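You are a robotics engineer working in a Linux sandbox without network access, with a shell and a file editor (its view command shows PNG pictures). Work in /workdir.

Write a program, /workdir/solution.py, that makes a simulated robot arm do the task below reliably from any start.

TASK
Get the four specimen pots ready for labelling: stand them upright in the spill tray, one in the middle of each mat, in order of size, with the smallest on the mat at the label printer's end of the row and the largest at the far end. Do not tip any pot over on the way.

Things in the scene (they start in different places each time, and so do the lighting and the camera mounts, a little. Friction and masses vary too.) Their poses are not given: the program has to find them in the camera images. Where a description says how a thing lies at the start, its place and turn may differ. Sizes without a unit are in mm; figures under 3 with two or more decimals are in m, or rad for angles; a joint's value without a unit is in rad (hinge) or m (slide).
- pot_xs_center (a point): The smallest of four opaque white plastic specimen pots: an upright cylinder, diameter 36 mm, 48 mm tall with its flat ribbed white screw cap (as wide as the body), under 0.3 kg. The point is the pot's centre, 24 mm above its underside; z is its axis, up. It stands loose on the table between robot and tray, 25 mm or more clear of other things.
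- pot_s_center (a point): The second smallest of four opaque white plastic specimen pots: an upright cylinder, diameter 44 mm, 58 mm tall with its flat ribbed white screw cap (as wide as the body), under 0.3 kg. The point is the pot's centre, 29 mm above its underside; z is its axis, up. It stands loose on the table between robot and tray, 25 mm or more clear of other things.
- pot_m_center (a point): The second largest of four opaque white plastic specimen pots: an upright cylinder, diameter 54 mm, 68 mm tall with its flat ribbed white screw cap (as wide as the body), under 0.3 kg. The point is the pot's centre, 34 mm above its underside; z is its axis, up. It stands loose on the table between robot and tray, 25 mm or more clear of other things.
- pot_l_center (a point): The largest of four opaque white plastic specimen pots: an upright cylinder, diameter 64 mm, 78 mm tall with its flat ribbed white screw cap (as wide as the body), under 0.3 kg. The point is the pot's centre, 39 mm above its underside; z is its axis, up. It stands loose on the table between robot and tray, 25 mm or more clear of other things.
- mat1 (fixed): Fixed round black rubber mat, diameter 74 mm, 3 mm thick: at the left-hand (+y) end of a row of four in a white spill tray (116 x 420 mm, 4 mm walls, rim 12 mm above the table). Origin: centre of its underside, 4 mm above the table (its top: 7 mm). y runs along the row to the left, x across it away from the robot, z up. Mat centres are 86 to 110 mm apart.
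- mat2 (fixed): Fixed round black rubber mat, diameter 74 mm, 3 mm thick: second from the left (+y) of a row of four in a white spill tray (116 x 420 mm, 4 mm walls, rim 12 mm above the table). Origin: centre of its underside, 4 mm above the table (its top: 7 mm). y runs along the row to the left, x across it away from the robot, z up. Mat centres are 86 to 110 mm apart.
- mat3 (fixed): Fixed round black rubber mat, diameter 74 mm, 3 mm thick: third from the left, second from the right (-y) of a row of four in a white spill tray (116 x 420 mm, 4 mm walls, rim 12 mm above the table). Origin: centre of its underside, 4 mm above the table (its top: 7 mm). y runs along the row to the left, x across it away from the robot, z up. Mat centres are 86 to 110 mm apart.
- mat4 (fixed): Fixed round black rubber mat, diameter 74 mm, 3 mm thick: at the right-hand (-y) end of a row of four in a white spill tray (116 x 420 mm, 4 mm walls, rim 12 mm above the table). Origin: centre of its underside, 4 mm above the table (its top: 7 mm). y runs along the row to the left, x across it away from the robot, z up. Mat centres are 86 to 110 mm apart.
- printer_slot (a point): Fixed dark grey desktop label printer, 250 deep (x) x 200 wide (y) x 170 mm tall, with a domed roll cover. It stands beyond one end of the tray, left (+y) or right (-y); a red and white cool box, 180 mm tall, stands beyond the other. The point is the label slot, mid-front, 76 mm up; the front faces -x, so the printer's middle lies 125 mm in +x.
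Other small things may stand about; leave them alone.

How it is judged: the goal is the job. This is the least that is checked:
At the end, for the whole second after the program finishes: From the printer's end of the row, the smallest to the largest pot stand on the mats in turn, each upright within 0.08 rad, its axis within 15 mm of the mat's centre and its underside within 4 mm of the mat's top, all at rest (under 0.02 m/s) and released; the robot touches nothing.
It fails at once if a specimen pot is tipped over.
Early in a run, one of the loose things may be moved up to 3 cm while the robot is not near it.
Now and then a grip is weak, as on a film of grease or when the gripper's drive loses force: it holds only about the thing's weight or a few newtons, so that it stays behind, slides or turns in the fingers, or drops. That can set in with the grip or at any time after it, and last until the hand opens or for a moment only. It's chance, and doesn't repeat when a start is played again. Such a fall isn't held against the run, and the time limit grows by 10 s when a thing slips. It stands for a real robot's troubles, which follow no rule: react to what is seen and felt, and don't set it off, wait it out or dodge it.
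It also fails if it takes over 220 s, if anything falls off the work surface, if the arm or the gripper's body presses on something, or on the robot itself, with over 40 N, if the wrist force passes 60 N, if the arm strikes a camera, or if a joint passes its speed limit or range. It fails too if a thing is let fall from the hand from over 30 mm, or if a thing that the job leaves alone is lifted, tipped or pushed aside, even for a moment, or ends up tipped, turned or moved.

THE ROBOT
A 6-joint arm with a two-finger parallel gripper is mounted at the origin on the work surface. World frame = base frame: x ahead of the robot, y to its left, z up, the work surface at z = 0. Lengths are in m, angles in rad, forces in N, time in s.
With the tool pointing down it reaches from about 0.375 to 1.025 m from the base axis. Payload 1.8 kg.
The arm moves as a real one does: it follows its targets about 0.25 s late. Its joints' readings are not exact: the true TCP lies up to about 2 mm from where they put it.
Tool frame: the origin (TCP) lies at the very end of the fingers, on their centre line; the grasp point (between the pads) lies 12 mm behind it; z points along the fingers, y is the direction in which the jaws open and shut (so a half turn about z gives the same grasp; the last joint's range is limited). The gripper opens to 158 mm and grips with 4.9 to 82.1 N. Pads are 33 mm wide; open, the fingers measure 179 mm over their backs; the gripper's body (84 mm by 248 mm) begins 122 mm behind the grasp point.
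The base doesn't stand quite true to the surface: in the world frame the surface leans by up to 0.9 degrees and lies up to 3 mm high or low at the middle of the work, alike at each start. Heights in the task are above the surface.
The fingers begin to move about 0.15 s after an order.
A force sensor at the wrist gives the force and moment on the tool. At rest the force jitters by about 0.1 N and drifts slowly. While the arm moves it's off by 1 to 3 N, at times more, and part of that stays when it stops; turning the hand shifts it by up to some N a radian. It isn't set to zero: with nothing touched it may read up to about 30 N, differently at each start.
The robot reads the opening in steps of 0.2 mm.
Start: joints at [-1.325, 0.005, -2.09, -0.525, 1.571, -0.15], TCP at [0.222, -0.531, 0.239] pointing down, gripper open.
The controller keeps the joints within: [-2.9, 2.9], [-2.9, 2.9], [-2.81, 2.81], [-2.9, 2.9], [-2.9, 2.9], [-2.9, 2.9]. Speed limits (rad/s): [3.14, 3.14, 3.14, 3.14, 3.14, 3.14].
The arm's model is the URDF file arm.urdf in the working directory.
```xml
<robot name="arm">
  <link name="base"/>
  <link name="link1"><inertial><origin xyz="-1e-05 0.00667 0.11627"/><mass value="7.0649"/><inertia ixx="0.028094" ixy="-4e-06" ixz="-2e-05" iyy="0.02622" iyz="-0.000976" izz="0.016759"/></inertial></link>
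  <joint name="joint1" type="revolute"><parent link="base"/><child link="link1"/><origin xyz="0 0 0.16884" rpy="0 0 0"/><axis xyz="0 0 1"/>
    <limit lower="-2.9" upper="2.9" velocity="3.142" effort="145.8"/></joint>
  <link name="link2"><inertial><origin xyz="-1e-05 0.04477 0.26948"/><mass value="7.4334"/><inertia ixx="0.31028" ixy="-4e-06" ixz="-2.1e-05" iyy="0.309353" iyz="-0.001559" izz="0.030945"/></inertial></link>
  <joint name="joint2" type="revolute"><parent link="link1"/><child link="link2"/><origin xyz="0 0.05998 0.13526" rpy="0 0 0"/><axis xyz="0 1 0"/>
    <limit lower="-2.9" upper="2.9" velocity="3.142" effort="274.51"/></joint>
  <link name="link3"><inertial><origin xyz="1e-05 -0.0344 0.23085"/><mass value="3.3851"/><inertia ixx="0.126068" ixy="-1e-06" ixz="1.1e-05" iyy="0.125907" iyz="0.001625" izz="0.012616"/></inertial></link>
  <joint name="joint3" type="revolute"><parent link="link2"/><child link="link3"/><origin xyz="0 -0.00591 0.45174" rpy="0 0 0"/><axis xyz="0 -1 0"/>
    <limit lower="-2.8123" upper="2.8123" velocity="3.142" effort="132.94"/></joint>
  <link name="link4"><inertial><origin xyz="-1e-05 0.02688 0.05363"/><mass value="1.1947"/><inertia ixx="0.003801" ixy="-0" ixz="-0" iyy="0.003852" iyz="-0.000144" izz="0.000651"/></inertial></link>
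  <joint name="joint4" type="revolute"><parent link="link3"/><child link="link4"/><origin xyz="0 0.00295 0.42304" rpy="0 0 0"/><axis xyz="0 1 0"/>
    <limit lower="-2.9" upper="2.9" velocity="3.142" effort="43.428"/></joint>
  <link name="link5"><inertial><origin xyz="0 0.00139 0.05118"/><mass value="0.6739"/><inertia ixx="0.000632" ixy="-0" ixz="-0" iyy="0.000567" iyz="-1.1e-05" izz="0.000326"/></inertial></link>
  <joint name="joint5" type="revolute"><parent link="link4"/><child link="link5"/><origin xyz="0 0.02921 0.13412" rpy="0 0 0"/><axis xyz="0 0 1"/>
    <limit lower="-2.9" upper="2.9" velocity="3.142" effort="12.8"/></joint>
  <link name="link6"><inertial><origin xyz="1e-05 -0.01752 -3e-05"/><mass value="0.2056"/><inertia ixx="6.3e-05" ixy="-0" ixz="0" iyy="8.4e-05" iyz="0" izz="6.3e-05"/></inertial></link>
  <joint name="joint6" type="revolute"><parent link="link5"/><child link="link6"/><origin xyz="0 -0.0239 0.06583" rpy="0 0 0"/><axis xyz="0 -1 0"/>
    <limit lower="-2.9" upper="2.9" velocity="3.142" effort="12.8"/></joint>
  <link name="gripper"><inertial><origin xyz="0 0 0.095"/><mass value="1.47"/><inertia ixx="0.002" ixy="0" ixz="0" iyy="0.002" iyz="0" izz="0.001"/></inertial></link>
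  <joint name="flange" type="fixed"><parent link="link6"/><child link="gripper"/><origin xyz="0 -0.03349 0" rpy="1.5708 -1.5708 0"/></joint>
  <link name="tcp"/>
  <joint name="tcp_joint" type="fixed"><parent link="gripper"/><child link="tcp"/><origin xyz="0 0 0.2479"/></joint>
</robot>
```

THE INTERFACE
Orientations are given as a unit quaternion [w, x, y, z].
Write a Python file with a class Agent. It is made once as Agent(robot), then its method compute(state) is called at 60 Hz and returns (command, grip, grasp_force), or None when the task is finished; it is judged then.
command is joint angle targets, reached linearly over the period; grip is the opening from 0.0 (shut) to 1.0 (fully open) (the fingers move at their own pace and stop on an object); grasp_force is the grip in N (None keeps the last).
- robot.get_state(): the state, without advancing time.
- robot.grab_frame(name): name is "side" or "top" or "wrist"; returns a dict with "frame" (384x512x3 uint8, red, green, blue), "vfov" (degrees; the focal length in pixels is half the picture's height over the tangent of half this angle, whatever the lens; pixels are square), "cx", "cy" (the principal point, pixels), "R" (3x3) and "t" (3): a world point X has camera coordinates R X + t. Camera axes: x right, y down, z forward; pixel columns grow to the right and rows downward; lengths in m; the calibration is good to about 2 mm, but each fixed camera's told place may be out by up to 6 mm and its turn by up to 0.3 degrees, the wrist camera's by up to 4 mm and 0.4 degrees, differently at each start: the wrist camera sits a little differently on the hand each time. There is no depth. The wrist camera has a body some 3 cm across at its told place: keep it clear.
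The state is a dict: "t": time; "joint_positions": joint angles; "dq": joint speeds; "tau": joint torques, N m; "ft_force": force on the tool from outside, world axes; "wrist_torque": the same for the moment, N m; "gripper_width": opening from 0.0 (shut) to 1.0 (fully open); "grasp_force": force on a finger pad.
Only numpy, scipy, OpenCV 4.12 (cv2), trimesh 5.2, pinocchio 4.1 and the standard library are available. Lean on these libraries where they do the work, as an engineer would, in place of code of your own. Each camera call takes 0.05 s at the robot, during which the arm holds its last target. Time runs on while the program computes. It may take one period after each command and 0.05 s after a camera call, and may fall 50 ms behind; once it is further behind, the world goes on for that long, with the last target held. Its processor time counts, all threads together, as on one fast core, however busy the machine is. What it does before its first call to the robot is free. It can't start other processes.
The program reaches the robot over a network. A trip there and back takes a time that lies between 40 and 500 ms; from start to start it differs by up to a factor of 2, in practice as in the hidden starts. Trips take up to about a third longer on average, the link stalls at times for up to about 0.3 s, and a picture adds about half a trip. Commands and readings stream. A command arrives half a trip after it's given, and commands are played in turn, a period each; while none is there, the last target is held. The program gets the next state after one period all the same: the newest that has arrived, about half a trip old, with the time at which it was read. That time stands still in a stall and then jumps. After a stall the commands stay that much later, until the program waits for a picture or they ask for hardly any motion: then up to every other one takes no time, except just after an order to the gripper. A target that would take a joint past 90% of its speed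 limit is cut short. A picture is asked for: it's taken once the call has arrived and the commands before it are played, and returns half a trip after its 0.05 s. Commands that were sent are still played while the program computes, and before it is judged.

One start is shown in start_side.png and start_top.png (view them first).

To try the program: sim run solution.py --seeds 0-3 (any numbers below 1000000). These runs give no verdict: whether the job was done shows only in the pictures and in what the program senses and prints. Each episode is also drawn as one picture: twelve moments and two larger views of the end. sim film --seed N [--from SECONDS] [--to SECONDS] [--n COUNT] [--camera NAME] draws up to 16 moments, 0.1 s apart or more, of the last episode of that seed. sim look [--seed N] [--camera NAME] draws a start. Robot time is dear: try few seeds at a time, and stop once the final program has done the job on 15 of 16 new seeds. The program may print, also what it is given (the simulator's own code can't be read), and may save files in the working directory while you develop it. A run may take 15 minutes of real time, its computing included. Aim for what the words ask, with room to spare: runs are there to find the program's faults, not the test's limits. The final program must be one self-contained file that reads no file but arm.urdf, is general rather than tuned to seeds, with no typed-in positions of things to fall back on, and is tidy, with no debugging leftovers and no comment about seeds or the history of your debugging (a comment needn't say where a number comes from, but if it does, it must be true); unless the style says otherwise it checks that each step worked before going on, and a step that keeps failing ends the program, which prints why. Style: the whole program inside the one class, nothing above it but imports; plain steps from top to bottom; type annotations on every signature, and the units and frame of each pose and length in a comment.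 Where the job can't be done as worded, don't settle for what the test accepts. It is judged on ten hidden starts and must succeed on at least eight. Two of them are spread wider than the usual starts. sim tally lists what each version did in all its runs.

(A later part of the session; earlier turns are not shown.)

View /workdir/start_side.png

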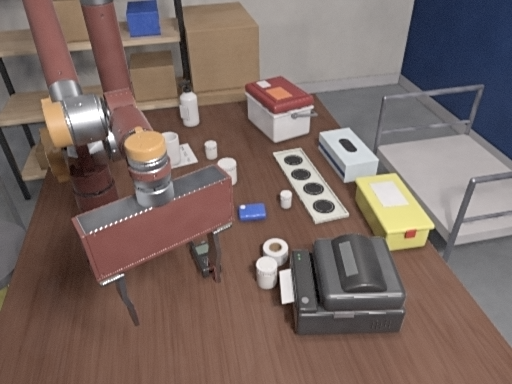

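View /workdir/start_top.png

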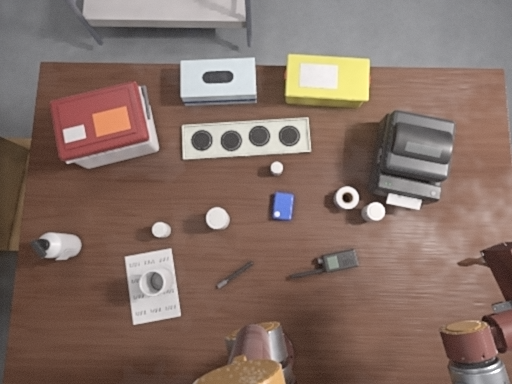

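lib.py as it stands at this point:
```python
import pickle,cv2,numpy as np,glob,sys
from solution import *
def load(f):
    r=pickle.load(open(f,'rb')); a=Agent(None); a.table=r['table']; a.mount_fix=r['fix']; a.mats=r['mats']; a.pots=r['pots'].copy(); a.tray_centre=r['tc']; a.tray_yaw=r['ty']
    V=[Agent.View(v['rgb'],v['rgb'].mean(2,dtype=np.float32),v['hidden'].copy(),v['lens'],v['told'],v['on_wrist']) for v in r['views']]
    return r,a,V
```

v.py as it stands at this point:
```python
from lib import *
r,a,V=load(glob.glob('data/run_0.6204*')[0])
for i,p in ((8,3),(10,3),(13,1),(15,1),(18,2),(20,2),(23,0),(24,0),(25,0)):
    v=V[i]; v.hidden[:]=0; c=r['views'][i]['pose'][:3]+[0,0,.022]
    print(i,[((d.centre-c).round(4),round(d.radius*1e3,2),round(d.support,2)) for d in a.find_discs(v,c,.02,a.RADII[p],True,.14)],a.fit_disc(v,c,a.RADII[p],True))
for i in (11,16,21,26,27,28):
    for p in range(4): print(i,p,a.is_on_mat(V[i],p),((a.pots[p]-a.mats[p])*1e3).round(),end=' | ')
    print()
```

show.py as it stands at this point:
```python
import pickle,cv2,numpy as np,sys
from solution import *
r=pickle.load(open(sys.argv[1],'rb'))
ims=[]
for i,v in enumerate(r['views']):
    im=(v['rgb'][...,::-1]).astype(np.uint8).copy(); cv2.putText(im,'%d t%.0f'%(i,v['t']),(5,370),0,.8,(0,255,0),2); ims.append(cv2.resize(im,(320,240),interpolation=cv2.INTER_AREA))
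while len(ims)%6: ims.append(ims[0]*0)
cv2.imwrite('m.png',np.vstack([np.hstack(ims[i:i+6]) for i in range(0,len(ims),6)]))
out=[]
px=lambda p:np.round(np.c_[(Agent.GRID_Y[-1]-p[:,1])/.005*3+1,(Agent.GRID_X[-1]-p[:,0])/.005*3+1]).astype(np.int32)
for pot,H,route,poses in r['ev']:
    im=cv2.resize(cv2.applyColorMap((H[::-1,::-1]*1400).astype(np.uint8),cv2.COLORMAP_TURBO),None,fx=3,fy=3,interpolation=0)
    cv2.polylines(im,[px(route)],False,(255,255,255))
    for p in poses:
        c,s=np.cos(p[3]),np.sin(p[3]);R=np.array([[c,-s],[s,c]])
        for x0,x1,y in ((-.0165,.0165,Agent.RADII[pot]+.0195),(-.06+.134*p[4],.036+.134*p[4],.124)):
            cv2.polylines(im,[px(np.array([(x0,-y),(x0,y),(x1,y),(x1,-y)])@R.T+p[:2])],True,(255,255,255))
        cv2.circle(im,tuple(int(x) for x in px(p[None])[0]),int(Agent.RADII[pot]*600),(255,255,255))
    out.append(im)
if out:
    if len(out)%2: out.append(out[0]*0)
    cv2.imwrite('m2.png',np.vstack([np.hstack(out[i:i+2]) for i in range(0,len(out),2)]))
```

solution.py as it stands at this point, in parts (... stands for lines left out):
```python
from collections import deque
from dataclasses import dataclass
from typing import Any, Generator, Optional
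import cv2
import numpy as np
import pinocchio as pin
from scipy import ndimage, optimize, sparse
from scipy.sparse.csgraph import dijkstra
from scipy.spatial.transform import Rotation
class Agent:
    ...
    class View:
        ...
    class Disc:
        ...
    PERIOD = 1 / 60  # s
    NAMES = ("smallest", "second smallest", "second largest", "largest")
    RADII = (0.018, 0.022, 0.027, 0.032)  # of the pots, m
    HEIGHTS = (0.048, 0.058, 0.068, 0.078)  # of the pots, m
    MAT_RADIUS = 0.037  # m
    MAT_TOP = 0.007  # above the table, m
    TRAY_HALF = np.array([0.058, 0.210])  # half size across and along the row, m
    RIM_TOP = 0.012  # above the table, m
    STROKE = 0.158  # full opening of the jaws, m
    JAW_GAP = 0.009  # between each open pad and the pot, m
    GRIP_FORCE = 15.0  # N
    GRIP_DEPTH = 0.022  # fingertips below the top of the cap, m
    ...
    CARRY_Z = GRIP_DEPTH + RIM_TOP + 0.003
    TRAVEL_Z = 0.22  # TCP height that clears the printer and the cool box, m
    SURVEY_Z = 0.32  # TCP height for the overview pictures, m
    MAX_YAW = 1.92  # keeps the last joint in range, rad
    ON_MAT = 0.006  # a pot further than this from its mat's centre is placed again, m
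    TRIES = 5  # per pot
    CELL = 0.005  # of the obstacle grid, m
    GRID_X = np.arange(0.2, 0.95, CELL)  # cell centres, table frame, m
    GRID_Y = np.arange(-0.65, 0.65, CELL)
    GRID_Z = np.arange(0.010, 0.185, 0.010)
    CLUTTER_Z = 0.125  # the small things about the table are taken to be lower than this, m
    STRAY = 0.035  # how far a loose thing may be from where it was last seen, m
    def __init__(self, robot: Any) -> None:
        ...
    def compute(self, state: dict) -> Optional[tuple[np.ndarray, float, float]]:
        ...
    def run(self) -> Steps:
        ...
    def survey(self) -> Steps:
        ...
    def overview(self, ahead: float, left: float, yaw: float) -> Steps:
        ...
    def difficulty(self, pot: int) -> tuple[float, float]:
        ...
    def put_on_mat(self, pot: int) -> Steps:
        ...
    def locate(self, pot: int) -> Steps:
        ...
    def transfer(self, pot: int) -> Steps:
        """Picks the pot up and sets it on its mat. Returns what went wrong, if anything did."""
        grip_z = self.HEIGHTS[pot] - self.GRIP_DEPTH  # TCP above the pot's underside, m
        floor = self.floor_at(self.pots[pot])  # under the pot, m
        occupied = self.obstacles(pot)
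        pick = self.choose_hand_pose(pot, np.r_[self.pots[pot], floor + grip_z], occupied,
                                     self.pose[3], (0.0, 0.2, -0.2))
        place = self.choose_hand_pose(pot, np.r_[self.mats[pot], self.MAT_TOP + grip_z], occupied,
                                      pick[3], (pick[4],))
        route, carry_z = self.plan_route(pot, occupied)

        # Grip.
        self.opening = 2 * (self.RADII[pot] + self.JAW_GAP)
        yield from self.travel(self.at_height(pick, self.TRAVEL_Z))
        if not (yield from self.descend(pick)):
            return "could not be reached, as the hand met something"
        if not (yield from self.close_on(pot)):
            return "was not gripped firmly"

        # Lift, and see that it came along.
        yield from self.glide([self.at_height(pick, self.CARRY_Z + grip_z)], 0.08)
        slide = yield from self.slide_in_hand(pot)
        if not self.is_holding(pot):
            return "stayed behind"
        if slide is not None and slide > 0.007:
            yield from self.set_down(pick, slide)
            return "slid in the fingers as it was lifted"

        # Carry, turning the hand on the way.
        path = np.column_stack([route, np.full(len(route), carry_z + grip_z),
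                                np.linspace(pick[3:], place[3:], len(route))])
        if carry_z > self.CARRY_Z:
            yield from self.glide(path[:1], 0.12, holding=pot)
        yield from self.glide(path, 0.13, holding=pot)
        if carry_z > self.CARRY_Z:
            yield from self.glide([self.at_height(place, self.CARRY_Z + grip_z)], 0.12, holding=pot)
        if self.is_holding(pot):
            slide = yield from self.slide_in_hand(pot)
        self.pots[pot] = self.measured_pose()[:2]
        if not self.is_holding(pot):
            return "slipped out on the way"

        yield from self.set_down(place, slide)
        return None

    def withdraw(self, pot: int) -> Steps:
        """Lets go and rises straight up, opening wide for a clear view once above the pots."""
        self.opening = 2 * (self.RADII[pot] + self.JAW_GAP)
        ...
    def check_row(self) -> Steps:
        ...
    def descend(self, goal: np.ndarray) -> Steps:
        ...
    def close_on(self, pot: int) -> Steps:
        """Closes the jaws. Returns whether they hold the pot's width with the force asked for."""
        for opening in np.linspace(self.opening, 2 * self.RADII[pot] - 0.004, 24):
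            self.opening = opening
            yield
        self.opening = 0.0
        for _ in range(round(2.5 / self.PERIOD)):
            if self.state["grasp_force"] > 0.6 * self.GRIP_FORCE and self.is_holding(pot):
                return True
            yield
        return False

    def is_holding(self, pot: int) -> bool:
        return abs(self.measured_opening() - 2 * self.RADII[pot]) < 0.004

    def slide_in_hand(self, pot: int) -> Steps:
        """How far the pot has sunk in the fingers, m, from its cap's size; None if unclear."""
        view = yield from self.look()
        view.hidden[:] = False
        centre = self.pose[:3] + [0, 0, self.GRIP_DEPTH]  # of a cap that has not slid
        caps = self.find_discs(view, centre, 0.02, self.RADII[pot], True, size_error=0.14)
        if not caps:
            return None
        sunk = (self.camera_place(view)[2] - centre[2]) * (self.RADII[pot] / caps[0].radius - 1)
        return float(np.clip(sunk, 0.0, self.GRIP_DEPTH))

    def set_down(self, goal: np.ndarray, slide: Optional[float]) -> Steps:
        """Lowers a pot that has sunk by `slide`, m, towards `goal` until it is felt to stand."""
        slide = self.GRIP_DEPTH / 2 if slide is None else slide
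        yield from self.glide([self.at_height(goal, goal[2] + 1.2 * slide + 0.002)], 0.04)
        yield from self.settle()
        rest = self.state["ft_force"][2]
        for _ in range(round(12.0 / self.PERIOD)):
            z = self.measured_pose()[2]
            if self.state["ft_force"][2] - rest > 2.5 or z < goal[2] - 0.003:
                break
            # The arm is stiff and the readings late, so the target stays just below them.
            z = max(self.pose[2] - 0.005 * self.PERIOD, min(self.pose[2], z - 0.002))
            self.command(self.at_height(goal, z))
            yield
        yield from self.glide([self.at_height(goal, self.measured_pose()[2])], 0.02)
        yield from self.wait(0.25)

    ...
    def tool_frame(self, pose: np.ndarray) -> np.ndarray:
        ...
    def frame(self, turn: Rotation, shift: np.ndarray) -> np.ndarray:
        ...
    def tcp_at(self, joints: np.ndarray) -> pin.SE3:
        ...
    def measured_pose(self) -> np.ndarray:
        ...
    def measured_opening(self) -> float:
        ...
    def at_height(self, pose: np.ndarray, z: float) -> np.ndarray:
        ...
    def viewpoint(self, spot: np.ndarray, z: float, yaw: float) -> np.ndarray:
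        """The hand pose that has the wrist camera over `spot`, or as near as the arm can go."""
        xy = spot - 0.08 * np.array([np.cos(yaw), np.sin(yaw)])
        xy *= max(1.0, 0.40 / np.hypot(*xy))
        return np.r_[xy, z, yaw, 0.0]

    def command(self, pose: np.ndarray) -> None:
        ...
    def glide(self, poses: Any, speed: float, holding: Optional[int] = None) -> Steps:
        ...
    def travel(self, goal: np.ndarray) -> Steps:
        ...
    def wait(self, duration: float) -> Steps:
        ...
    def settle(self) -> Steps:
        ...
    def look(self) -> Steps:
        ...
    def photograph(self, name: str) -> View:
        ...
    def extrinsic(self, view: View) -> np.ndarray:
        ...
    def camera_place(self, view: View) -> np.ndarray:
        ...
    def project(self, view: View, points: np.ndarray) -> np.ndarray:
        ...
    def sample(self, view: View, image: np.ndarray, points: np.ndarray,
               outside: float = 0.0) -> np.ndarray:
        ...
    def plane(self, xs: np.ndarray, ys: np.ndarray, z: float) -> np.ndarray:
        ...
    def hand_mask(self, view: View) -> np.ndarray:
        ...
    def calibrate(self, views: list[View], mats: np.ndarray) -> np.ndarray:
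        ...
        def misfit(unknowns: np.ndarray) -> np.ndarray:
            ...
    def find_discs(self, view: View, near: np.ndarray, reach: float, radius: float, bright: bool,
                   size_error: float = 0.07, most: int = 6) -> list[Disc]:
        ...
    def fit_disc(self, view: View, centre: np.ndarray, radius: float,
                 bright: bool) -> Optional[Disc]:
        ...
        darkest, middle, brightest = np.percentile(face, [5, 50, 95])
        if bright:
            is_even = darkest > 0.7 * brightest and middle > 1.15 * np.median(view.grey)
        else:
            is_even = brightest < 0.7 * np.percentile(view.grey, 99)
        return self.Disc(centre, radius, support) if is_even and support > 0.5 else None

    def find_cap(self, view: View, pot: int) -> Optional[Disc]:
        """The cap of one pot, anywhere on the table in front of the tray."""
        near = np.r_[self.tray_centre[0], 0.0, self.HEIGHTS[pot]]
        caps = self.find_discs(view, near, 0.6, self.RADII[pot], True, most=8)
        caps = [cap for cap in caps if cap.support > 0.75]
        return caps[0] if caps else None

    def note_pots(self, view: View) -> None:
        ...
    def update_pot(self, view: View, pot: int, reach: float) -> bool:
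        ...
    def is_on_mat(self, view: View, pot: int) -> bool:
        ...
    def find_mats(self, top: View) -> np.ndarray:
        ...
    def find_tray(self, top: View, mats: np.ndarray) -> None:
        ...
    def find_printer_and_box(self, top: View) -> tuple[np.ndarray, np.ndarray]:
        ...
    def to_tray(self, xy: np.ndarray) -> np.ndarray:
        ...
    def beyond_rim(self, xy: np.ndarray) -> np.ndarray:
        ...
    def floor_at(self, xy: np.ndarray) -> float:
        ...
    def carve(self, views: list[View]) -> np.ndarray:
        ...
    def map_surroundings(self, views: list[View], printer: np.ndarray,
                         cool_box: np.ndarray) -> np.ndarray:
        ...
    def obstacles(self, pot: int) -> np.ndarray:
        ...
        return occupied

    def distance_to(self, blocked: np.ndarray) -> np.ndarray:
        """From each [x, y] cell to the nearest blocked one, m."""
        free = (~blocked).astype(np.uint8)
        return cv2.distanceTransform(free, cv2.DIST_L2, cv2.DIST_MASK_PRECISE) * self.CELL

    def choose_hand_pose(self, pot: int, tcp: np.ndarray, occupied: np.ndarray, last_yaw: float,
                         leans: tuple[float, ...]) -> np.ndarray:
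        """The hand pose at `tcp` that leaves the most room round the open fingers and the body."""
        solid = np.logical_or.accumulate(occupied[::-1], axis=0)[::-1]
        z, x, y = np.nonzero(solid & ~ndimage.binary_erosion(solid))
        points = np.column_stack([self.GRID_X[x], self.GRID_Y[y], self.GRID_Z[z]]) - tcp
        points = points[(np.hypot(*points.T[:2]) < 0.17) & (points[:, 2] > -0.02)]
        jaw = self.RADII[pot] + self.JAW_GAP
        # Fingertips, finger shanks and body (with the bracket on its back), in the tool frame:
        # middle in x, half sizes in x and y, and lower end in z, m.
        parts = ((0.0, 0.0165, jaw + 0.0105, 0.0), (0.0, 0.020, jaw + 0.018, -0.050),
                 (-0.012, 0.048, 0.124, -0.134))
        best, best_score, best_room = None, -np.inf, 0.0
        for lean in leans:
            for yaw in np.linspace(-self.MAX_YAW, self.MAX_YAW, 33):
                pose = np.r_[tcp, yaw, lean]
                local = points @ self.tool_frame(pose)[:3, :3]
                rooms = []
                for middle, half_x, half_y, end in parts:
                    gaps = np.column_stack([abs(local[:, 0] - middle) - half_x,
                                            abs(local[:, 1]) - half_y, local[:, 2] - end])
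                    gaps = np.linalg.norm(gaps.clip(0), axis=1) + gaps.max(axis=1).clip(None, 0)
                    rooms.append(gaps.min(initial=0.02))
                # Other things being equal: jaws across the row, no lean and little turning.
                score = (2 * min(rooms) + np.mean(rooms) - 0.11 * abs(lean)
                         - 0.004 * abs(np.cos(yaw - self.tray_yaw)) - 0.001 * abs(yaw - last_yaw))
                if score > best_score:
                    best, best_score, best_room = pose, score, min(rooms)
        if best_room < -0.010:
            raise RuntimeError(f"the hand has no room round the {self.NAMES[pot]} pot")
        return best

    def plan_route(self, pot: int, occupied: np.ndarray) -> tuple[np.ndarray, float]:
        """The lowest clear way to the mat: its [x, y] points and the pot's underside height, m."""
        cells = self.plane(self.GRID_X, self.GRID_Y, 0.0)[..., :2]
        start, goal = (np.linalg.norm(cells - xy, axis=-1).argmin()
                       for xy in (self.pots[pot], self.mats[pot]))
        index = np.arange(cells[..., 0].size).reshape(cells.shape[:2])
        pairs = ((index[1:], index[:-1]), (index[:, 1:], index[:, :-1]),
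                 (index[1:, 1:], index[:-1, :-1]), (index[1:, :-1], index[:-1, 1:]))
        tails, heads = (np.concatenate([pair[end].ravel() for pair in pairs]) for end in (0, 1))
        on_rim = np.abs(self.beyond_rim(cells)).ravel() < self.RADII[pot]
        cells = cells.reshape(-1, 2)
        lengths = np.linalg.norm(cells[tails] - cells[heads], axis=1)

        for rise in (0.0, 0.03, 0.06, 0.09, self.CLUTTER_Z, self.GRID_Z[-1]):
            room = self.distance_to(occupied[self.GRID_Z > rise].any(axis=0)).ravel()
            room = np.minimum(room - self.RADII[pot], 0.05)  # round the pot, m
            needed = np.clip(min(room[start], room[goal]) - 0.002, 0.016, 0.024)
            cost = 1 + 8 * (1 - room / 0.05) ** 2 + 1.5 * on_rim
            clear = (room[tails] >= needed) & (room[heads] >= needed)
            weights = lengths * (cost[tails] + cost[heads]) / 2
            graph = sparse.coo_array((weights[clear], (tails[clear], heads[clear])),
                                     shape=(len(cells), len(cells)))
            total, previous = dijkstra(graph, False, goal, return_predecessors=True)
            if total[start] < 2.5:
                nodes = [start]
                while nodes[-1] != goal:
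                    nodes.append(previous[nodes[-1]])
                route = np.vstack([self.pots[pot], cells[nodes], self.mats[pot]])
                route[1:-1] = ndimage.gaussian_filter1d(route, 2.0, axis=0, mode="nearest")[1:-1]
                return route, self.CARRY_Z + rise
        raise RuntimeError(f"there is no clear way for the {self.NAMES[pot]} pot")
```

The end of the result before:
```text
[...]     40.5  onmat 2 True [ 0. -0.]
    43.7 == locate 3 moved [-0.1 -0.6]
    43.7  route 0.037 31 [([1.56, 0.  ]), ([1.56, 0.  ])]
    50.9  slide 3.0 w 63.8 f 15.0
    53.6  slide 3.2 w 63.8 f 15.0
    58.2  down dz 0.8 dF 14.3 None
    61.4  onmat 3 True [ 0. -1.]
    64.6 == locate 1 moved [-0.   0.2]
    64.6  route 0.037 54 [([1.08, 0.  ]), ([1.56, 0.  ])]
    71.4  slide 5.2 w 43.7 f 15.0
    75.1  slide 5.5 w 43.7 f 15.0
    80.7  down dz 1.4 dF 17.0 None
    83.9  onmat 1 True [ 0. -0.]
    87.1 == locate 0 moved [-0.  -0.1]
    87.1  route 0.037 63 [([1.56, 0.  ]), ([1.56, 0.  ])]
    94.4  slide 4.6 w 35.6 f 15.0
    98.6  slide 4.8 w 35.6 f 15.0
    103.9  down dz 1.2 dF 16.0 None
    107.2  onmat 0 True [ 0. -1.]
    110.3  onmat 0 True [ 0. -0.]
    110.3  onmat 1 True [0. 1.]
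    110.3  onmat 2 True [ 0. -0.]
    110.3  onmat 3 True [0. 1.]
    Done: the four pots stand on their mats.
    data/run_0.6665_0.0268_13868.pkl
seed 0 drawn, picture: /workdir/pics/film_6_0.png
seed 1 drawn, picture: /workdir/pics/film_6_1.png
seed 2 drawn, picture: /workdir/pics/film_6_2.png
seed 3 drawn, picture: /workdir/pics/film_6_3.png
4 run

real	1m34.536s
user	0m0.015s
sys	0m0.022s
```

```bash
cd /workdir; cat > v.py <<'E'
from lib import *
ims=[]
for f in sorted(glob.glob('data/run_*')):
    r,a,V=load(f)
    for v,d in zip(V,r['views']):
        if 'hand' in d:
            p=d['hand']; c=d['pose'][:3]+[0,0,.022]; v.hidden[:]=0
            ds=a.find_discs(v,c,.02,a.RADII[p],True,.14)
            im=cv2.resize(v.rgb[150:300,150:300,::-1],(300,300),interpolation=cv2.INTER_CUBIC)
            cv2.putText(im,'%.1f %.2f'%((ds[0].radius-a.RADII[p])*1e3,ds[0].support) if ds else 'None',(3,20),0,.7,(0,255,0),2)
            if not ds or ds[0].support<.7: ims.append(im)
while len(ims)%5: ims.append(ims[0]*0)
cv2.imwrite('m3.png',np.vstack([np.hstack(ims[i:i+5]) for i in range(0,len(ims),5)]))
r,a,V=load(glob.glob('data/run_0.6833*')[0]);L=np.array(r['log']); np.set_printoptions(suppress=True,linewidth=200,precision=2)
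for l in L[(L[:,0]>86.5)&(L[:,0]<90)][::6]: print('%.2f cmd %.1f meas %.1f'%(l[0],l[3]*1e3,l[8]*1e3),l[11:14],'%.1f %.1f'%(l[17]*1e3,l[18]))
E
python3 v.py; python3 show.py data/run_0.6837*; cp m2.png m4.png; python3 show.py data/run_0.5396*
```

View /workdir/m3.png

View /workdir/m2.png

View /workdir/m4.png

```text
86.52 cmd 56.0 meas 78.3 [  7.38  14.35 -26.46] 82.1 0.0
86.62 cmd 56.0 meas 73.4 [  7.28  14.36 -26.45] 82.1 0.0
86.72 cmd 56.0 meas 68.7 [  7.24  13.96 -26.74] 82.1 0.0
86.82 cmd 56.0 meas 64.4 [  6.55  14.06 -26.45] 82.1 0.0
86.92 cmd 56.0 meas 60.9 [  6.57  13.96 -26.66] 82.1 0.0
87.02 cmd 56.0 meas 58.4 [  6.77  13.99 -26.87] 82.1 0.0
87.12 cmd 56.0 meas 57.1 [  7.1   13.91 -26.82] 82.1 0.0
87.22 cmd 56.0 meas 56.6 [  6.8   14.12 -26.93] 82.1 0.0
87.32 cmd 56.0 meas 56.4 [  6.76  14.01 -26.95] 81.8 0.0
87.42 cmd 56.0 meas 56.3 [  6.74  14.14 -26.98] 77.7 0.0
87.52 cmd 56.0 meas 56.2 [  6.87  13.87 -27.06] 72.4 0.0
87.62 cmd 56.0 meas 56.1 [  6.77  13.89 -26.94] 66.6 0.0
87.72 cmd 56.8 meas 56.1 [  7.3   14.05 -26.8 ] 63.8 15.0
87.82 cmd 60.7 meas 56.1 [  6.87  13.72 -26.1 ] 63.8 15.0
87.92 cmd 67.3 meas 56.1 [  6.91  13.62 -26.19] 63.8 15.0
88.02 cmd 75.2 meas 56.1 [  6.92  13.66 -26.26] 63.8 15.0
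88.12 cmd 83.0 meas 56.1 [  7.02  13.64 -26.12] 63.8 15.0
88.22 cmd 89.1 meas 56.1 [  6.87  13.56 -26.02] 63.8 15.0
88.32 cmd 92.6 meas 56.1 [  6.86  13.59 -26.06] 63.8 15.0
88.42 cmd 93.0 meas 56.2 [  7.86  14.4  -28.41] 63.8 15.0
88.52 cmd 93.0 meas 58.0 [  6.79  14.27 -28.75] 63.8 15.0
88.62 cmd 93.0 meas 63.8 [  6.57  13.44 -28.79] 63.6 15.0
88.72 cmd 93.0 meas 72.1 [  6.52  14.5  -27.85] 62.6 14.8
88.82 cmd 93.0 meas 82.1 [  7.19  13.77 -25.6 ] 13.2 0.0
89.65 cmd 93.0 meas 92.9 [  6.98  14.09 -27.  ] 0.5 0.0
89.75 cmd 93.0 meas 92.9 [  7.09  14.24 -27.06] 0.5 0.0
89.85 cmd 93.0 meas 93.0 [  6.89  14.18 -26.96] 0.5 0.0
89.95 cmd 93.0 meas 93.0 [  6.85  14.14 -27.07] 0.5 0.0
```

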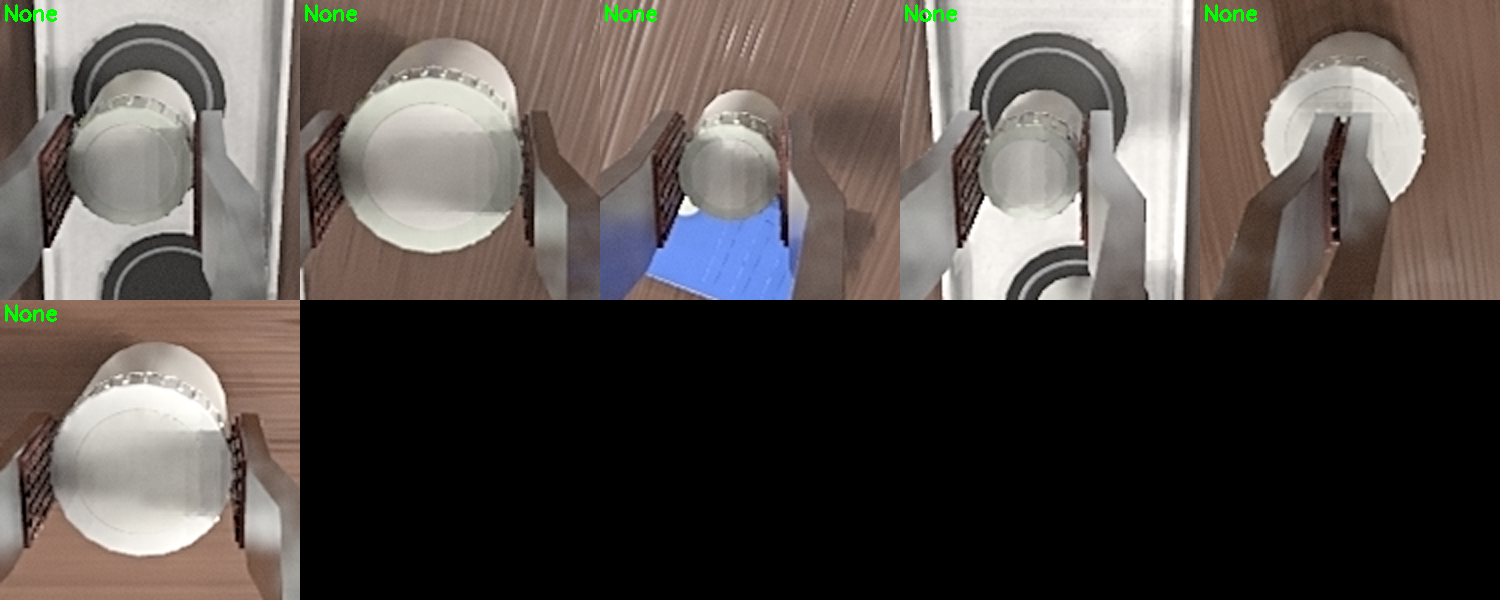

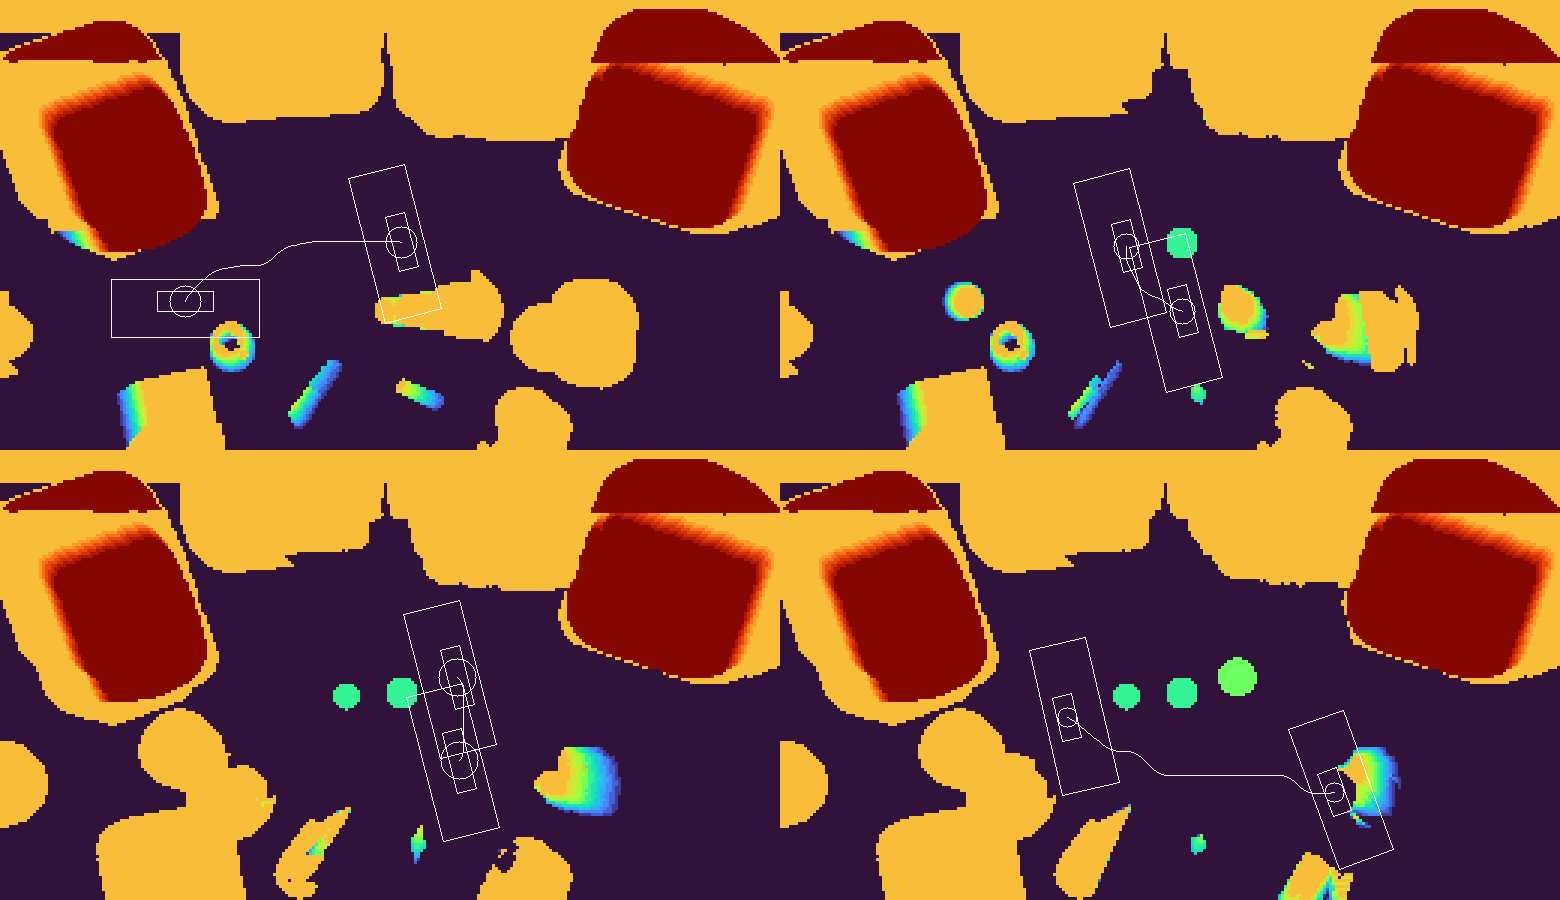

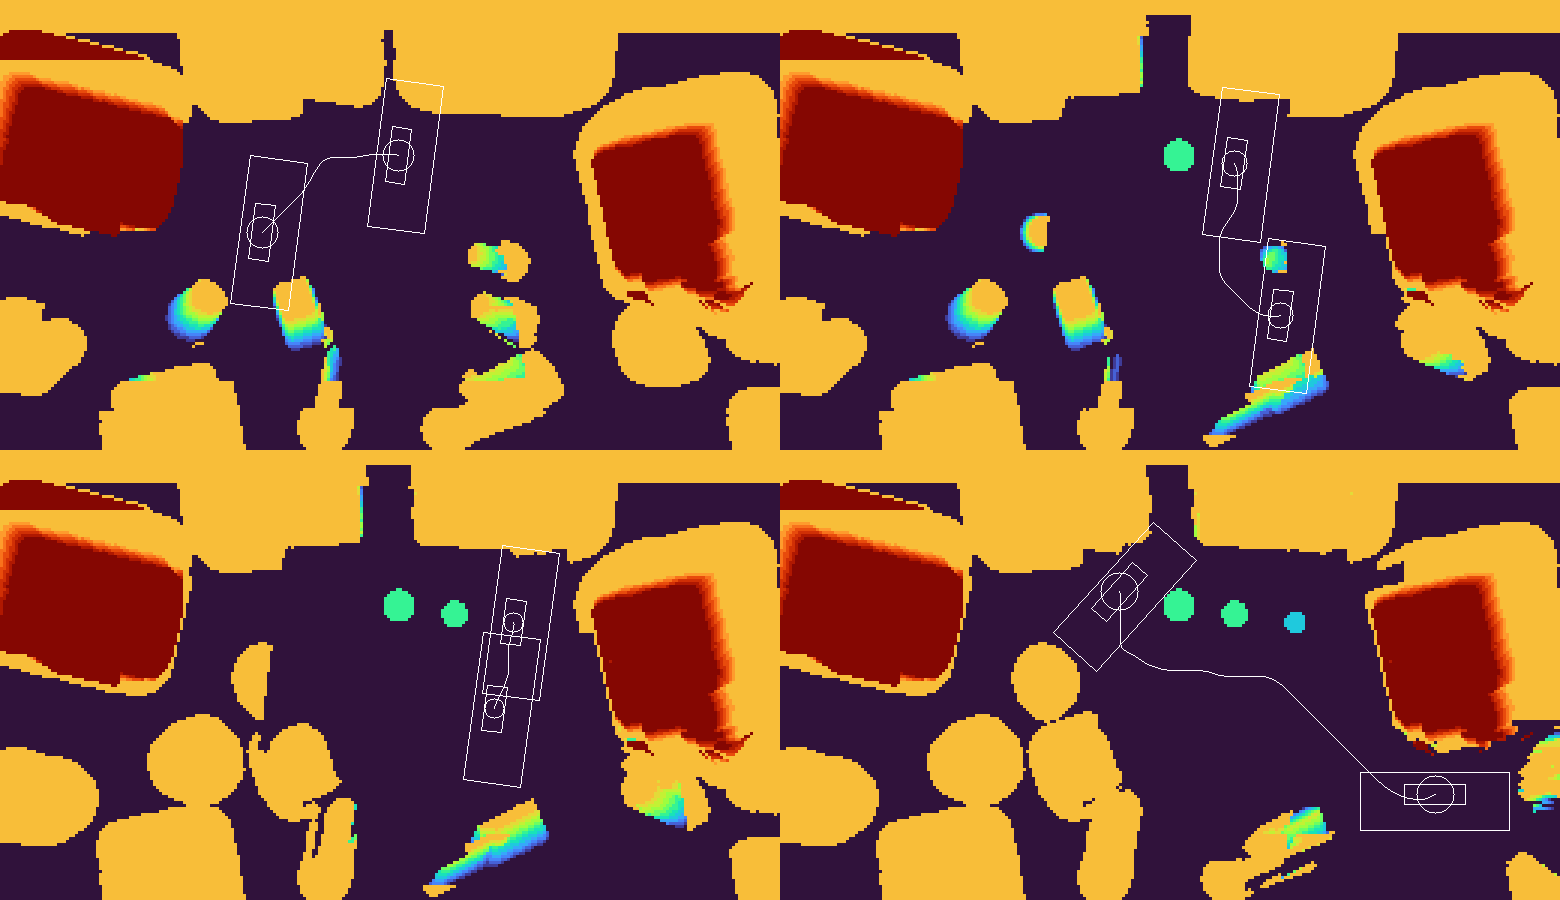

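```bash
cd /workdir; python3 - <<'E'
s=open('solution.py').read()
def rep(a,b):
    global s
    assert s.count(a)==1,a
    s=s.replace(a,b)
def between(a,b,new):
    global s
    i=s.index(a); j=s.index(b,i); s=s[:i]+new+s[j:]
between("    def slide_in_hand","    def set_down",'''    def slide_in_hand(self, pot: int) -> Steps:
        """How far the pot has sunk in the fingers, m; None if its cap is not clearly seen."""
        view = yield from self.look()
        cap = self.match_cap(view, pot, self.pose[:3] + [0, 0, self.GRIP_DEPTH], 0.004,
                             np.arange(-0.002, self.GRIP_DEPTH, 0.001))
        return None if cap is None else max(0.0, self.pose[2] + self.GRIP_DEPTH - cap[2])

''')
rep('''    def find_cap(''','''    def match_cap(self, view: View, pot: int, near: np.ndarray, reach: float,
                  drops: np.ndarray) -> Optional[np.ndarray]:
        """[x, y, z] of a cap within `reach` of `near` and one of `drops` below it, m.

        Close under the hand the cap lies in its shadow, so any edge counts, light or dark.
        """
        angles = np.linspace(0, 2 * np.pi, 60, endpoint=False)
        rays = np.column_stack([np.cos(angles), np.sin(angles), np.zeros(60)])
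        span = np.arange(-reach, reach + 1e-6, 0.0005)
        centres = near + np.reshape([self.plane(span, span, -drop) for drop in drops], (-1, 3))
        inner, outer = (self.sample(view, view.grey, centres[:, None] + rays * radius)
                        for radius in (self.RADII[pot] - 0.0008, self.RADII[pot] + 0.0003))
        edge = np.abs(inner - outer)
        match = (edge / (edge + 15)).mean(axis=1)
        print("DBG",round(match.max(),2),end=" ")
        return centres[match.argmax()] if match.max() > 0.5 else None

    def find_cap(''')
open('solution.py','w').write(s)
E
cat > v.py <<'E'
from lib import *
import time
for f in sorted(glob.glob('data/run_*')):
    r,a,V=load(f)
    for i,(v,d) in enumerate(zip(V,r['views'])):
        if 'hand' in d or ('0.6204' in f and i in (9,10,14,15,19,20,24,25)):
            p=d['hand'] if 'hand' in d else {9:3,10:3,14:1,15:1,19:2,20:2,24:0,25:0}[i]; c=d['pose'][:3]+[0,0,.022]
            for up in (0,.012):
                m=a.match_cap(v,p,c+[0,0,up],.004,np.arange(-.002,.022,.001)); print(None if m is None else ((m-c)*1e3).round(1),end='')
            if 1: a.match_cap(v,p,c+[0.02,0.01,0],.004,np.arange(-.002,.022,.001))
            print(p)
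    for v,d in list(zip(V,r['views']))[1:7]:
        print(round(d['t'],1),[ (c.centre[:2]*1e3).round().astype(int).tolist() if c else None for c in [a.find_cap(v,p) for p in range(4)]])
E
python3 v.py
```

```text
DBG 0.76 [-1.  1. -1.]DBG 0.76 [-1.  1. -1.]DBG 0.23 2
DBG 0.72 [1. 1. 1.]DBG 0.72 [1. 1. 1.]DBG 0.33 2
DBG 0.7 [ 0.5  0.5 -2. ]DBG 0.7 [ 0.5  0.5 -2. ]DBG 0.29 1
DBG 0.69 [ 0.5  0.  -1. ]DBG 0.69 [ 0.5  0.  -1. ]DBG 0.3 1
DBG 0.77 [ 1.  0. -1.]DBG 0.77 [ 1.  0. -1.]DBG 0.3 3
DBG 0.68 [ 0.5  0.  -1. ]DBG 0.68 [ 0.5  0.  -1. ]DBG 0.32 3
DBG 0.63 [-1.  -3.5 -4. ]DBG 0.63 [-1.  -3.5 -4. ]DBG 0.27 0
DBG 0.59 [-1. -4. -4.]DBG 0.59 [-1. -4. -4.]DBG 0.31 0
3.2 [[386, -258], [429, -24], None, [430, -119]]
6.0 [None, [430, -24], None, [430, -119]]
10.1 [None, None, None, None]
12.9 [None, [429, -24], [445, 338], None]
16.4 [None, None, [445, 338], None]
22.3 [None, None, None, None]
DBG 0.84 [-2. -1.  0.]DBG 0.84 [-2. -1.  0.]DBG 0.25 3
DBG 0.76 [-2. -2.  0.]DBG 0.76 [-2. -2.  0.]DBG 0.32 3
DBG 0.72 [0.5 1.5 1. ]DBG 0.72 [0.5 1.5 1. ]DBG 0.22 1
DBG 0.69 [ 1.5  0.  -1. ]DBG 0.69 [ 1.5  0.  -1. ]DBG 0.39 1
DBG 0.75 [ 0.5 -1.5  2. ]DBG 0.75 [ 0.5 -1.5  2. ]DBG 0.34 2
DBG 0.69 [0.5 0.  2. ]DBG 0.69 [0.5 0.  2. ]DBG 0.35 2
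DBG 0.76 [-2.   0.5  2. ]DBG 0.76 [-2.   0.5  3. ]DBG 0.22 0
DBG 0.71 [1. 0. 2.]DBG 0.71 [ 1.  -0.5  3. ]DBG 0.35 0
3.2 [None, None, None, [449, -60]]
5.9 [None, None, [409, -184], [472, -53]]
10.1 [None, None, None, [472, -53]]
12.9 [[518, 334], None, None, [472, -54]]
16.4 [[518, 333], None, None, None]
18.9 [None, [394, -296], [409, -184], [473, -53]]
DBG 0.84 [-1.5 -2.  -2. ]DBG 0.84 [-1.5 -2.  -2. ]DBG 0.21 2
DBG 0.75 [-1.  -2.5 -2. ]DBG 0.75 [-1.  -2.5 -2. ]DBG 0.33 2
DBG 0.84 [-1.5 -1.5 -1. ]DBG 0.84 [-1.5 -1.5 -1. ]DBG 0.21 3
DBG 0.72 [-1.5 -2.  -1. ]DBG 0.72 [-1.5 -2.  -1. ]DBG 0.29 3
DBG 0.8 [-2.5 -1.5 -4. ]DBG 0.8 [-2.5 -1.5 -4. ]DBG 0.23 1
DBG 0.72 [-1.5 -2.5 -3. ]DBG 0.72 [-1.5 -2.5 -3. ]DBG 0.35 1
DBG 0.86 [-1.5 -1.  -1. ]DBG 0.86 [-1.5 -1.  -1. ]DBG 0.24 0
DBG 0.76 [-1.5 -2.  -2. ]DBG 0.76 [-1.5 -2.  -2. ]DBG 0.41 0
3.5 [None, [417, 90], [459, -69], None]
6.4 [None, [416, 90], [459, -69], [534, 128]]
10.6 [None, [417, 90], [459, -69], [534, 128]]
13.5 [None, [417, 90], [459, -69], [535, 128]]
16.8 [None, [417, 91], [459, -69], [535, 129]]
19.5 [[390, -253], [417, 90], [460, -69], None]
DBG 0.86 [-1. -2.  0.]DBG 0.86 [-1. -2.  0.]DBG 0.26 0
DBG 0.72 [-1. -1.  0.]DBG 0.72 [-1. -1.  0.]DBG 0.38 0
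DBG 0.86 [-1.5 -2.5 -2. ]DBG 0.86 [-1.5 -2.5 -2. ]DBG 0.2 1
DBG 0.74 [-1.5 -3.  -2. ]DBG 0.74 [-1.5 -3.  -2. ]DBG 0.28 1
DBG 0.86 [-1. -1.  0.]DBG 0.86 [-1. -1.  0.]DBG 0.22 2
DBG 0.77 [-1.5 -2.5 -2. ]DBG 0.77 [-1.5 -2.5 -2. ]DBG 0.33 2
DBG 0.46 NoneDBG 0.41 NoneDBG 0.27 3
DBG 0.84 [-1. -2. -1.]DBG 0.84 [-1. -2. -1.]DBG 0.21 3
DBG 0.86 [-1.  -1.5  0. ]DBG 0.86 [-1.  -1.5  0. ]DBG 0.3 3
3.3 [None, [485, -67], [463, -150], None]
6.1 [None, [495, -54], [462, -151], None]
10.3 [None, [495, -54], [463, -151], None]
13.1 [[571, 193], [495, -54], [463, -150], [426, 344]]
16.6 [[571, 193], [495, -54], None, None]
23.8 [None, None, None, None]
DBG 0.84 [-2.  -2.5  0. ]DBG 0.84 [-2.  -2.5  0. ]DBG 0.23 2
DBG 0.77 [-1.5 -2.5 -5. ]DBG 0.77 [-1.5 -2.5 -5. ]DBG 0.33 2
DBG 0.86 [-2.  -2.5 -1. ]DBG 0.86 [-2.  -2.5 -1. ]DBG 0.22 1
DBG 0.72 [-2. -3. -1.]DBG 0.72 [-2. -3. -1.]DBG 0.32 1
DBG 0.85 [-2.  -2.5  0. ]DBG 0.85 [-2.  -2.5  0. ]DBG 0.27 0
DBG 0.83 [-2.5 -3.  -1. ]DBG 0.83 [-2.5 -3.  -1. ]DBG 0.45 0
DBG 0.77 [-2.  1.  0.]DBG 0.77 [-2.  1.  0.]DBG 0.28 3
DBG 0.74 [-3. -1. -2.]DBG 0.74 [-3. -1. -2.]DBG 0.4 3
3.0 [[516, -177], None, None, [373, -445]]
5.6 [[516, -178], [422, -187], None, None]
9.5 [None, [422, -187], None, None]
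12.1 [[516, -178], [422, -187], [561, 210], None]
15.5 [None, None, [560, 211], None]
22.1 [None, None, None, None]
```

```bash
cd /workdir; sed -i '/"DBG"/d' solution.py; python3 - <<'E'
s=open('solution.py').read()
def rep(a,b):
    global s
    assert s.count(a)==1,a
    s=s.replace(a,b)
def between(a,b,new):
    global s
    i=s.index(a); j=s.index(b,i); s=s[:i]+new+s[j:]
rep("self.GRIP_DEPTH], 0.004,","self.GRIP_DEPTH], 0.005,")
rep("match.max() > 0.5 else","match.max() > 0.52 else")
rep('''        occupied = self.obstacles(pot)
        pick = self.choose_hand_pose(pot, np.r_[self.pots[pot], floor + grip_z], occupied,
                                     self.pose[3], (0.0, 0.2, -0.2))
        place = self.choose_hand_pose(pot, np.r_[self.mats[pot], self.MAT_TOP + grip_z], occupied,
                                      pick[3], (pick[4],))
''','''        # A pot that fell onto the rim leans off it, so it is gripped with the jaws along the rim.
        on_rim = -self.RADII[pot] < self.beyond_rim(self.pots[pot]) < self.RADII[pot] + 0.018
        occupied = self.obstacles(pot)
        pick = self.choose_hand_pose(pot, np.r_[self.pots[pot], floor + grip_z], occupied,
                                     (0.0, 0.2, -0.2), on_rim, self.pose[3])
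        place = self.choose_hand_pose(pot, np.r_[self.mats[pot], self.MAT_TOP + grip_z], occupied,
                                      (pick[4],), False, pick[3])
''')
rep('''        if slide is not None and slide > 0.007:
            yield from self.set_down(pick, slide)
            return "slid in the fingers as it was lifted"
''','''        has_slid = slide is not None and slide > 0.007
        if not on_rim and (has_slid or not self.is_gripping_hard()):
            yield from self.set_down(pick, slide)
            return "was held too weakly to be carried"
''')
rep("yield from self.set_down(place, slide)","yield from self.set_down(place, None if on_rim else slide)")
rep('if self.state["grasp_force"] > 0.6 * self.GRIP_FORCE and self.is_holding(pot):','if self.is_gripping_hard() and self.is_holding(pot):')
rep('''    def slide_in_hand''','''    def is_gripping_hard(self) -> bool:
        return self.state["grasp_force"] > 0.6 * self.GRIP_FORCE

    def slide_in_hand''')
rep('''occupied: np.ndarray, last_yaw: float,
                         leans: tuple[float, ...]) -> np.ndarray:''','''occupied: np.ndarray,
                         leans: tuple[float, ...], along_row: bool, last_yaw: float) -> np.ndarray:''')
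rep('''                # Other things being equal: jaws across the row, no lean and little turning.
                score = (2 * min(rooms) + np.mean(rooms) - 0.11 * abs(lean)
                         - 0.004 * abs(np.cos(yaw - self.tray_yaw)) - 0.001 * abs(yaw - last_yaw))
''','''                # Room aside: jaws along or across the row as asked, no lean and little turning.
                askew = (0.03 * abs(np.sin(yaw - self.tray_yaw)) if along_row
                         else 0.004 * abs(np.cos(yaw - self.tray_yaw)))
                score = (2 * min(rooms) + np.mean(rooms) - askew - 0.11 * abs(lean)
                         - 0.001 * abs(yaw - last_yaw))
''')
rep('''        lengths = np.linalg.norm(cells[tails] - cells[heads], axis=1)
''','''        lengths = np.linalg.norm(cells[tails] - cells[heads], axis=1)
        in_reach = np.hypot(*cells.T) > min(self.MIN_REACH, np.hypot(*cells[start]) - 0.01)
''')
rep("clear = (room[tails] >= needed) & (room[heads] >= needed)","free = in_reach & (room >= needed)\n            clear = free[tails] & free[heads]")
rep("max(1.0, 0.40 / np.hypot(*xy))","max(1.0, self.MIN_REACH / np.hypot(*xy))")
rep("    MAX_YAW =","    MIN_REACH = 0.39  # of the TCP from the base axis, m\n    MAX_YAW =")
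open('solution.py','w').write(s)
E
cat > rimtail.py <<'E'

Dev=Agent
class Agent(Dev):
    staged=set()
    def glide(s,poses,speed,holding=None):
        if holding is None or holding in s.staged or len(poses)<5:
            yield from super().glide(poses,speed,holding); return
        s.staged.add(holding); r=s.RADII[holding]
        b=s.beyond_rim(poses[:,:2]); k=int(np.argmax(b<(0.4,0.5,-0.35,0.15)[holding]*r))
        yield from super().glide(poses[:k+1],speed)
        top=s.pose.copy()
        yield from super().glide([s.at_height(top,top[2]-0.018)],.05); yield from s.wait(.4)
        s.opening=2*r+.04; yield from s.wait(1.2); yield from super().glide([s.at_height(top,top[2]+.01)],.05); yield from s.wait(.8)
        s.say('staged at',round(b[k]*1e3))
E
cat solution.py devtail.py rimtail.py > rim.py; sim run rim.py --seeds 3-4 | sed 's/np.float64//g;s/array//g'
```

```text
seed 3: ran (169.74 s, 4.83 s of it while the program computed)
  peaks (forces smoothed over 0.04 s; joint_speed as a share of its limit): {'wrist_N': 18.18, 'joint_speed': 0.61}
  printed:
    19.4 fix [ 1.5 -0.1  3. ] [-0.12 -0.27 -0.07] lean [-0.86 -0.02] z -0.4 pots [[0.39, -0.253], [0.417, 0.09], [0.46, -0.069], [0.535, 0.129]]
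    21.8 == locate 2 moved [ 0.  -0.1]
    21.8  route 0.037 51 [([1.56, 0.  ]), ([1.56, 0.  ])]
    29.0  slide 2.0 w 53.6 f 15.0
    34.5 staged at -12
    The second largest pot slipped out on the way.
    36.8  onmat 2 False [-46.9 -63.9]
    39.8 == locate 2 moved [10.9 -0.8]
    39.8  route 0.037 17 [([0., 0.]), ([1.56, 0.  ])]
    45.7  slide 0.0 w 53.6 f 15.0
    48.7  slide 0.0 w 53.6 f 15.0
    57.0  down dz 0.5 dF 12.3 None
    60.2  onmat 2 False [-0.1 -0.1]
    63.2 == locate 2 moved [-0.5 -7.9]
    63.2  route 0.037 5 [([1.56, 0.  ]), ([1.56, 0.  ])]
    70.3  slide 0.0 w 53.6 f 15.0
    71.9  slide 0.0 w 53.6 f 13.1
    75.5  down dz 0.3 dF 2.4 None
    78.7  onmat 2 True [ 0. -1.]
    82.0 == locate 3 moved [0.3 0.3]
    82.0  route 0.037 31 [([1.56, 0.  ]), ([1.56, 0.  ])]
    89.1  slide 1.0 w 63.8 f 15.0
    94.0 staged at 0
    The largest pot slipped out on the way.
    96.2  onmat 3 False [-62.3   0.5]
    99.2 == locate 3 moved [-24.7   1.8]
    99.2  route 0.037 20 [([0.48, 0.  ]), ([1.56, 0.  ])]
    105.3  slide 0.0 w 67.0 f 14.4
    107.8  slide 0.0 w 67.0 f 14.4
    116.3  down dz 0.4 dF 11.0 None
    119.5  onmat 3 False [-0.  0.]
    122.5 == locate 3 moved [11.  19.3]
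    122.5  route 0.037 7 [([1.56, 0.  ]), ([1.56, 0.  ])]
    129.6  slide 2.0 w 63.8 f 15.0
    131.3  slide 0.0 w 63.8 f 15.0
    135.1  down dz 0.1 dF 17.0 None
    138.2  onmat 3 True [ 0. -1.]
    141.4 == locate 1 moved [0.3 0.6]
    141.4  route 0.037 54 [([1.08, 0.  ]), ([1.56, 0.  ])]
    148.3  slide 4.0 w 43.7 f 15.0
    154.1 staged at 7
    The second smallest pot slipped out on the way.
    156.3  onmat 1 False [-70.9  15.4]
    Stopped: the second smallest pot cannot be found standing upright.
    data/run_0.6665_0.0268_14122.pkl
seed 4: ran (110.87 s, 3.57 s of it while the program computed)
  peaks (forces smoothed over 0.04 s; joint_speed as a share of its limit): {'wrist_N': 13.08, 'joint_speed': 0.61}
  printed:
    19.4 fix [ 1.3 -1.8  7.7] [-0.11 -0.16 -0.26] lean [-0.87 -0.01] z -0.3 pots [[0.472, 0.262], [0.35, -0.269], [0.441, -0.068], [0.474, -0.313]]
    22.0 == locate 3 moved [-0.6  0. ]
    22.0  route 0.037 45 [([-1.56,  0.  ]), ([-0.6,  0. ])]
    29.1  slide 0.0 w 63.8 f 15.0
    34.8 staged at 1
    The largest pot slipped out on the way.
    36.9  onmat 3 False [-58.1 -19. ]
    39.3 == locate 3 moved [-24.6   5.5]
    39.3  route 0.037 20 [([-0.12,  0.  ]), ([-1.56,  0.  ])]
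    45.2  slide 0.0 w 64.3 f 14.8
    48.1  slide 0.0 w 64.3 f 14.8
    56.5  down dz 0.3 dF 10.2 None
    59.6  onmat 3 False [-0.1 -0.3]
    62.6 == locate 3 moved [  1.3 -21.8]
    62.6  route 0.037 8 [([-1.56,  0.  ]), ([-1.56,  0.  ])]
    69.7  slide 1.0 w 63.8 f 15.0
    71.4  slide 0.0 w 63.8 f 15.0
    75.1  down dz 0.1 dF 12.8 None
    78.3  onmat 3 True [1. 0.]
    81.9 == locate 0 moved [0.4 0.3]
    81.9  route 0.037 52 [([-1.56,  0.  ]), ([-1.56,  0.  ])]
    89.3  slide 0.0 w 35.6 f 15.0
    95.0 staged at 3
    The smallest pot slipped out on the way.
    97.4  onmat 0 False [-67.3  -4. ]
    Stopped: the smallest pot cannot be found standing upright.
    data/run_0.6799_-0.0287_14080.pkl
seed 3 drawn, picture: /workdir/pics/film_8_3.png
seed 4 drawn, picture: /workdir/pics/film_8_4.png
2 run
```

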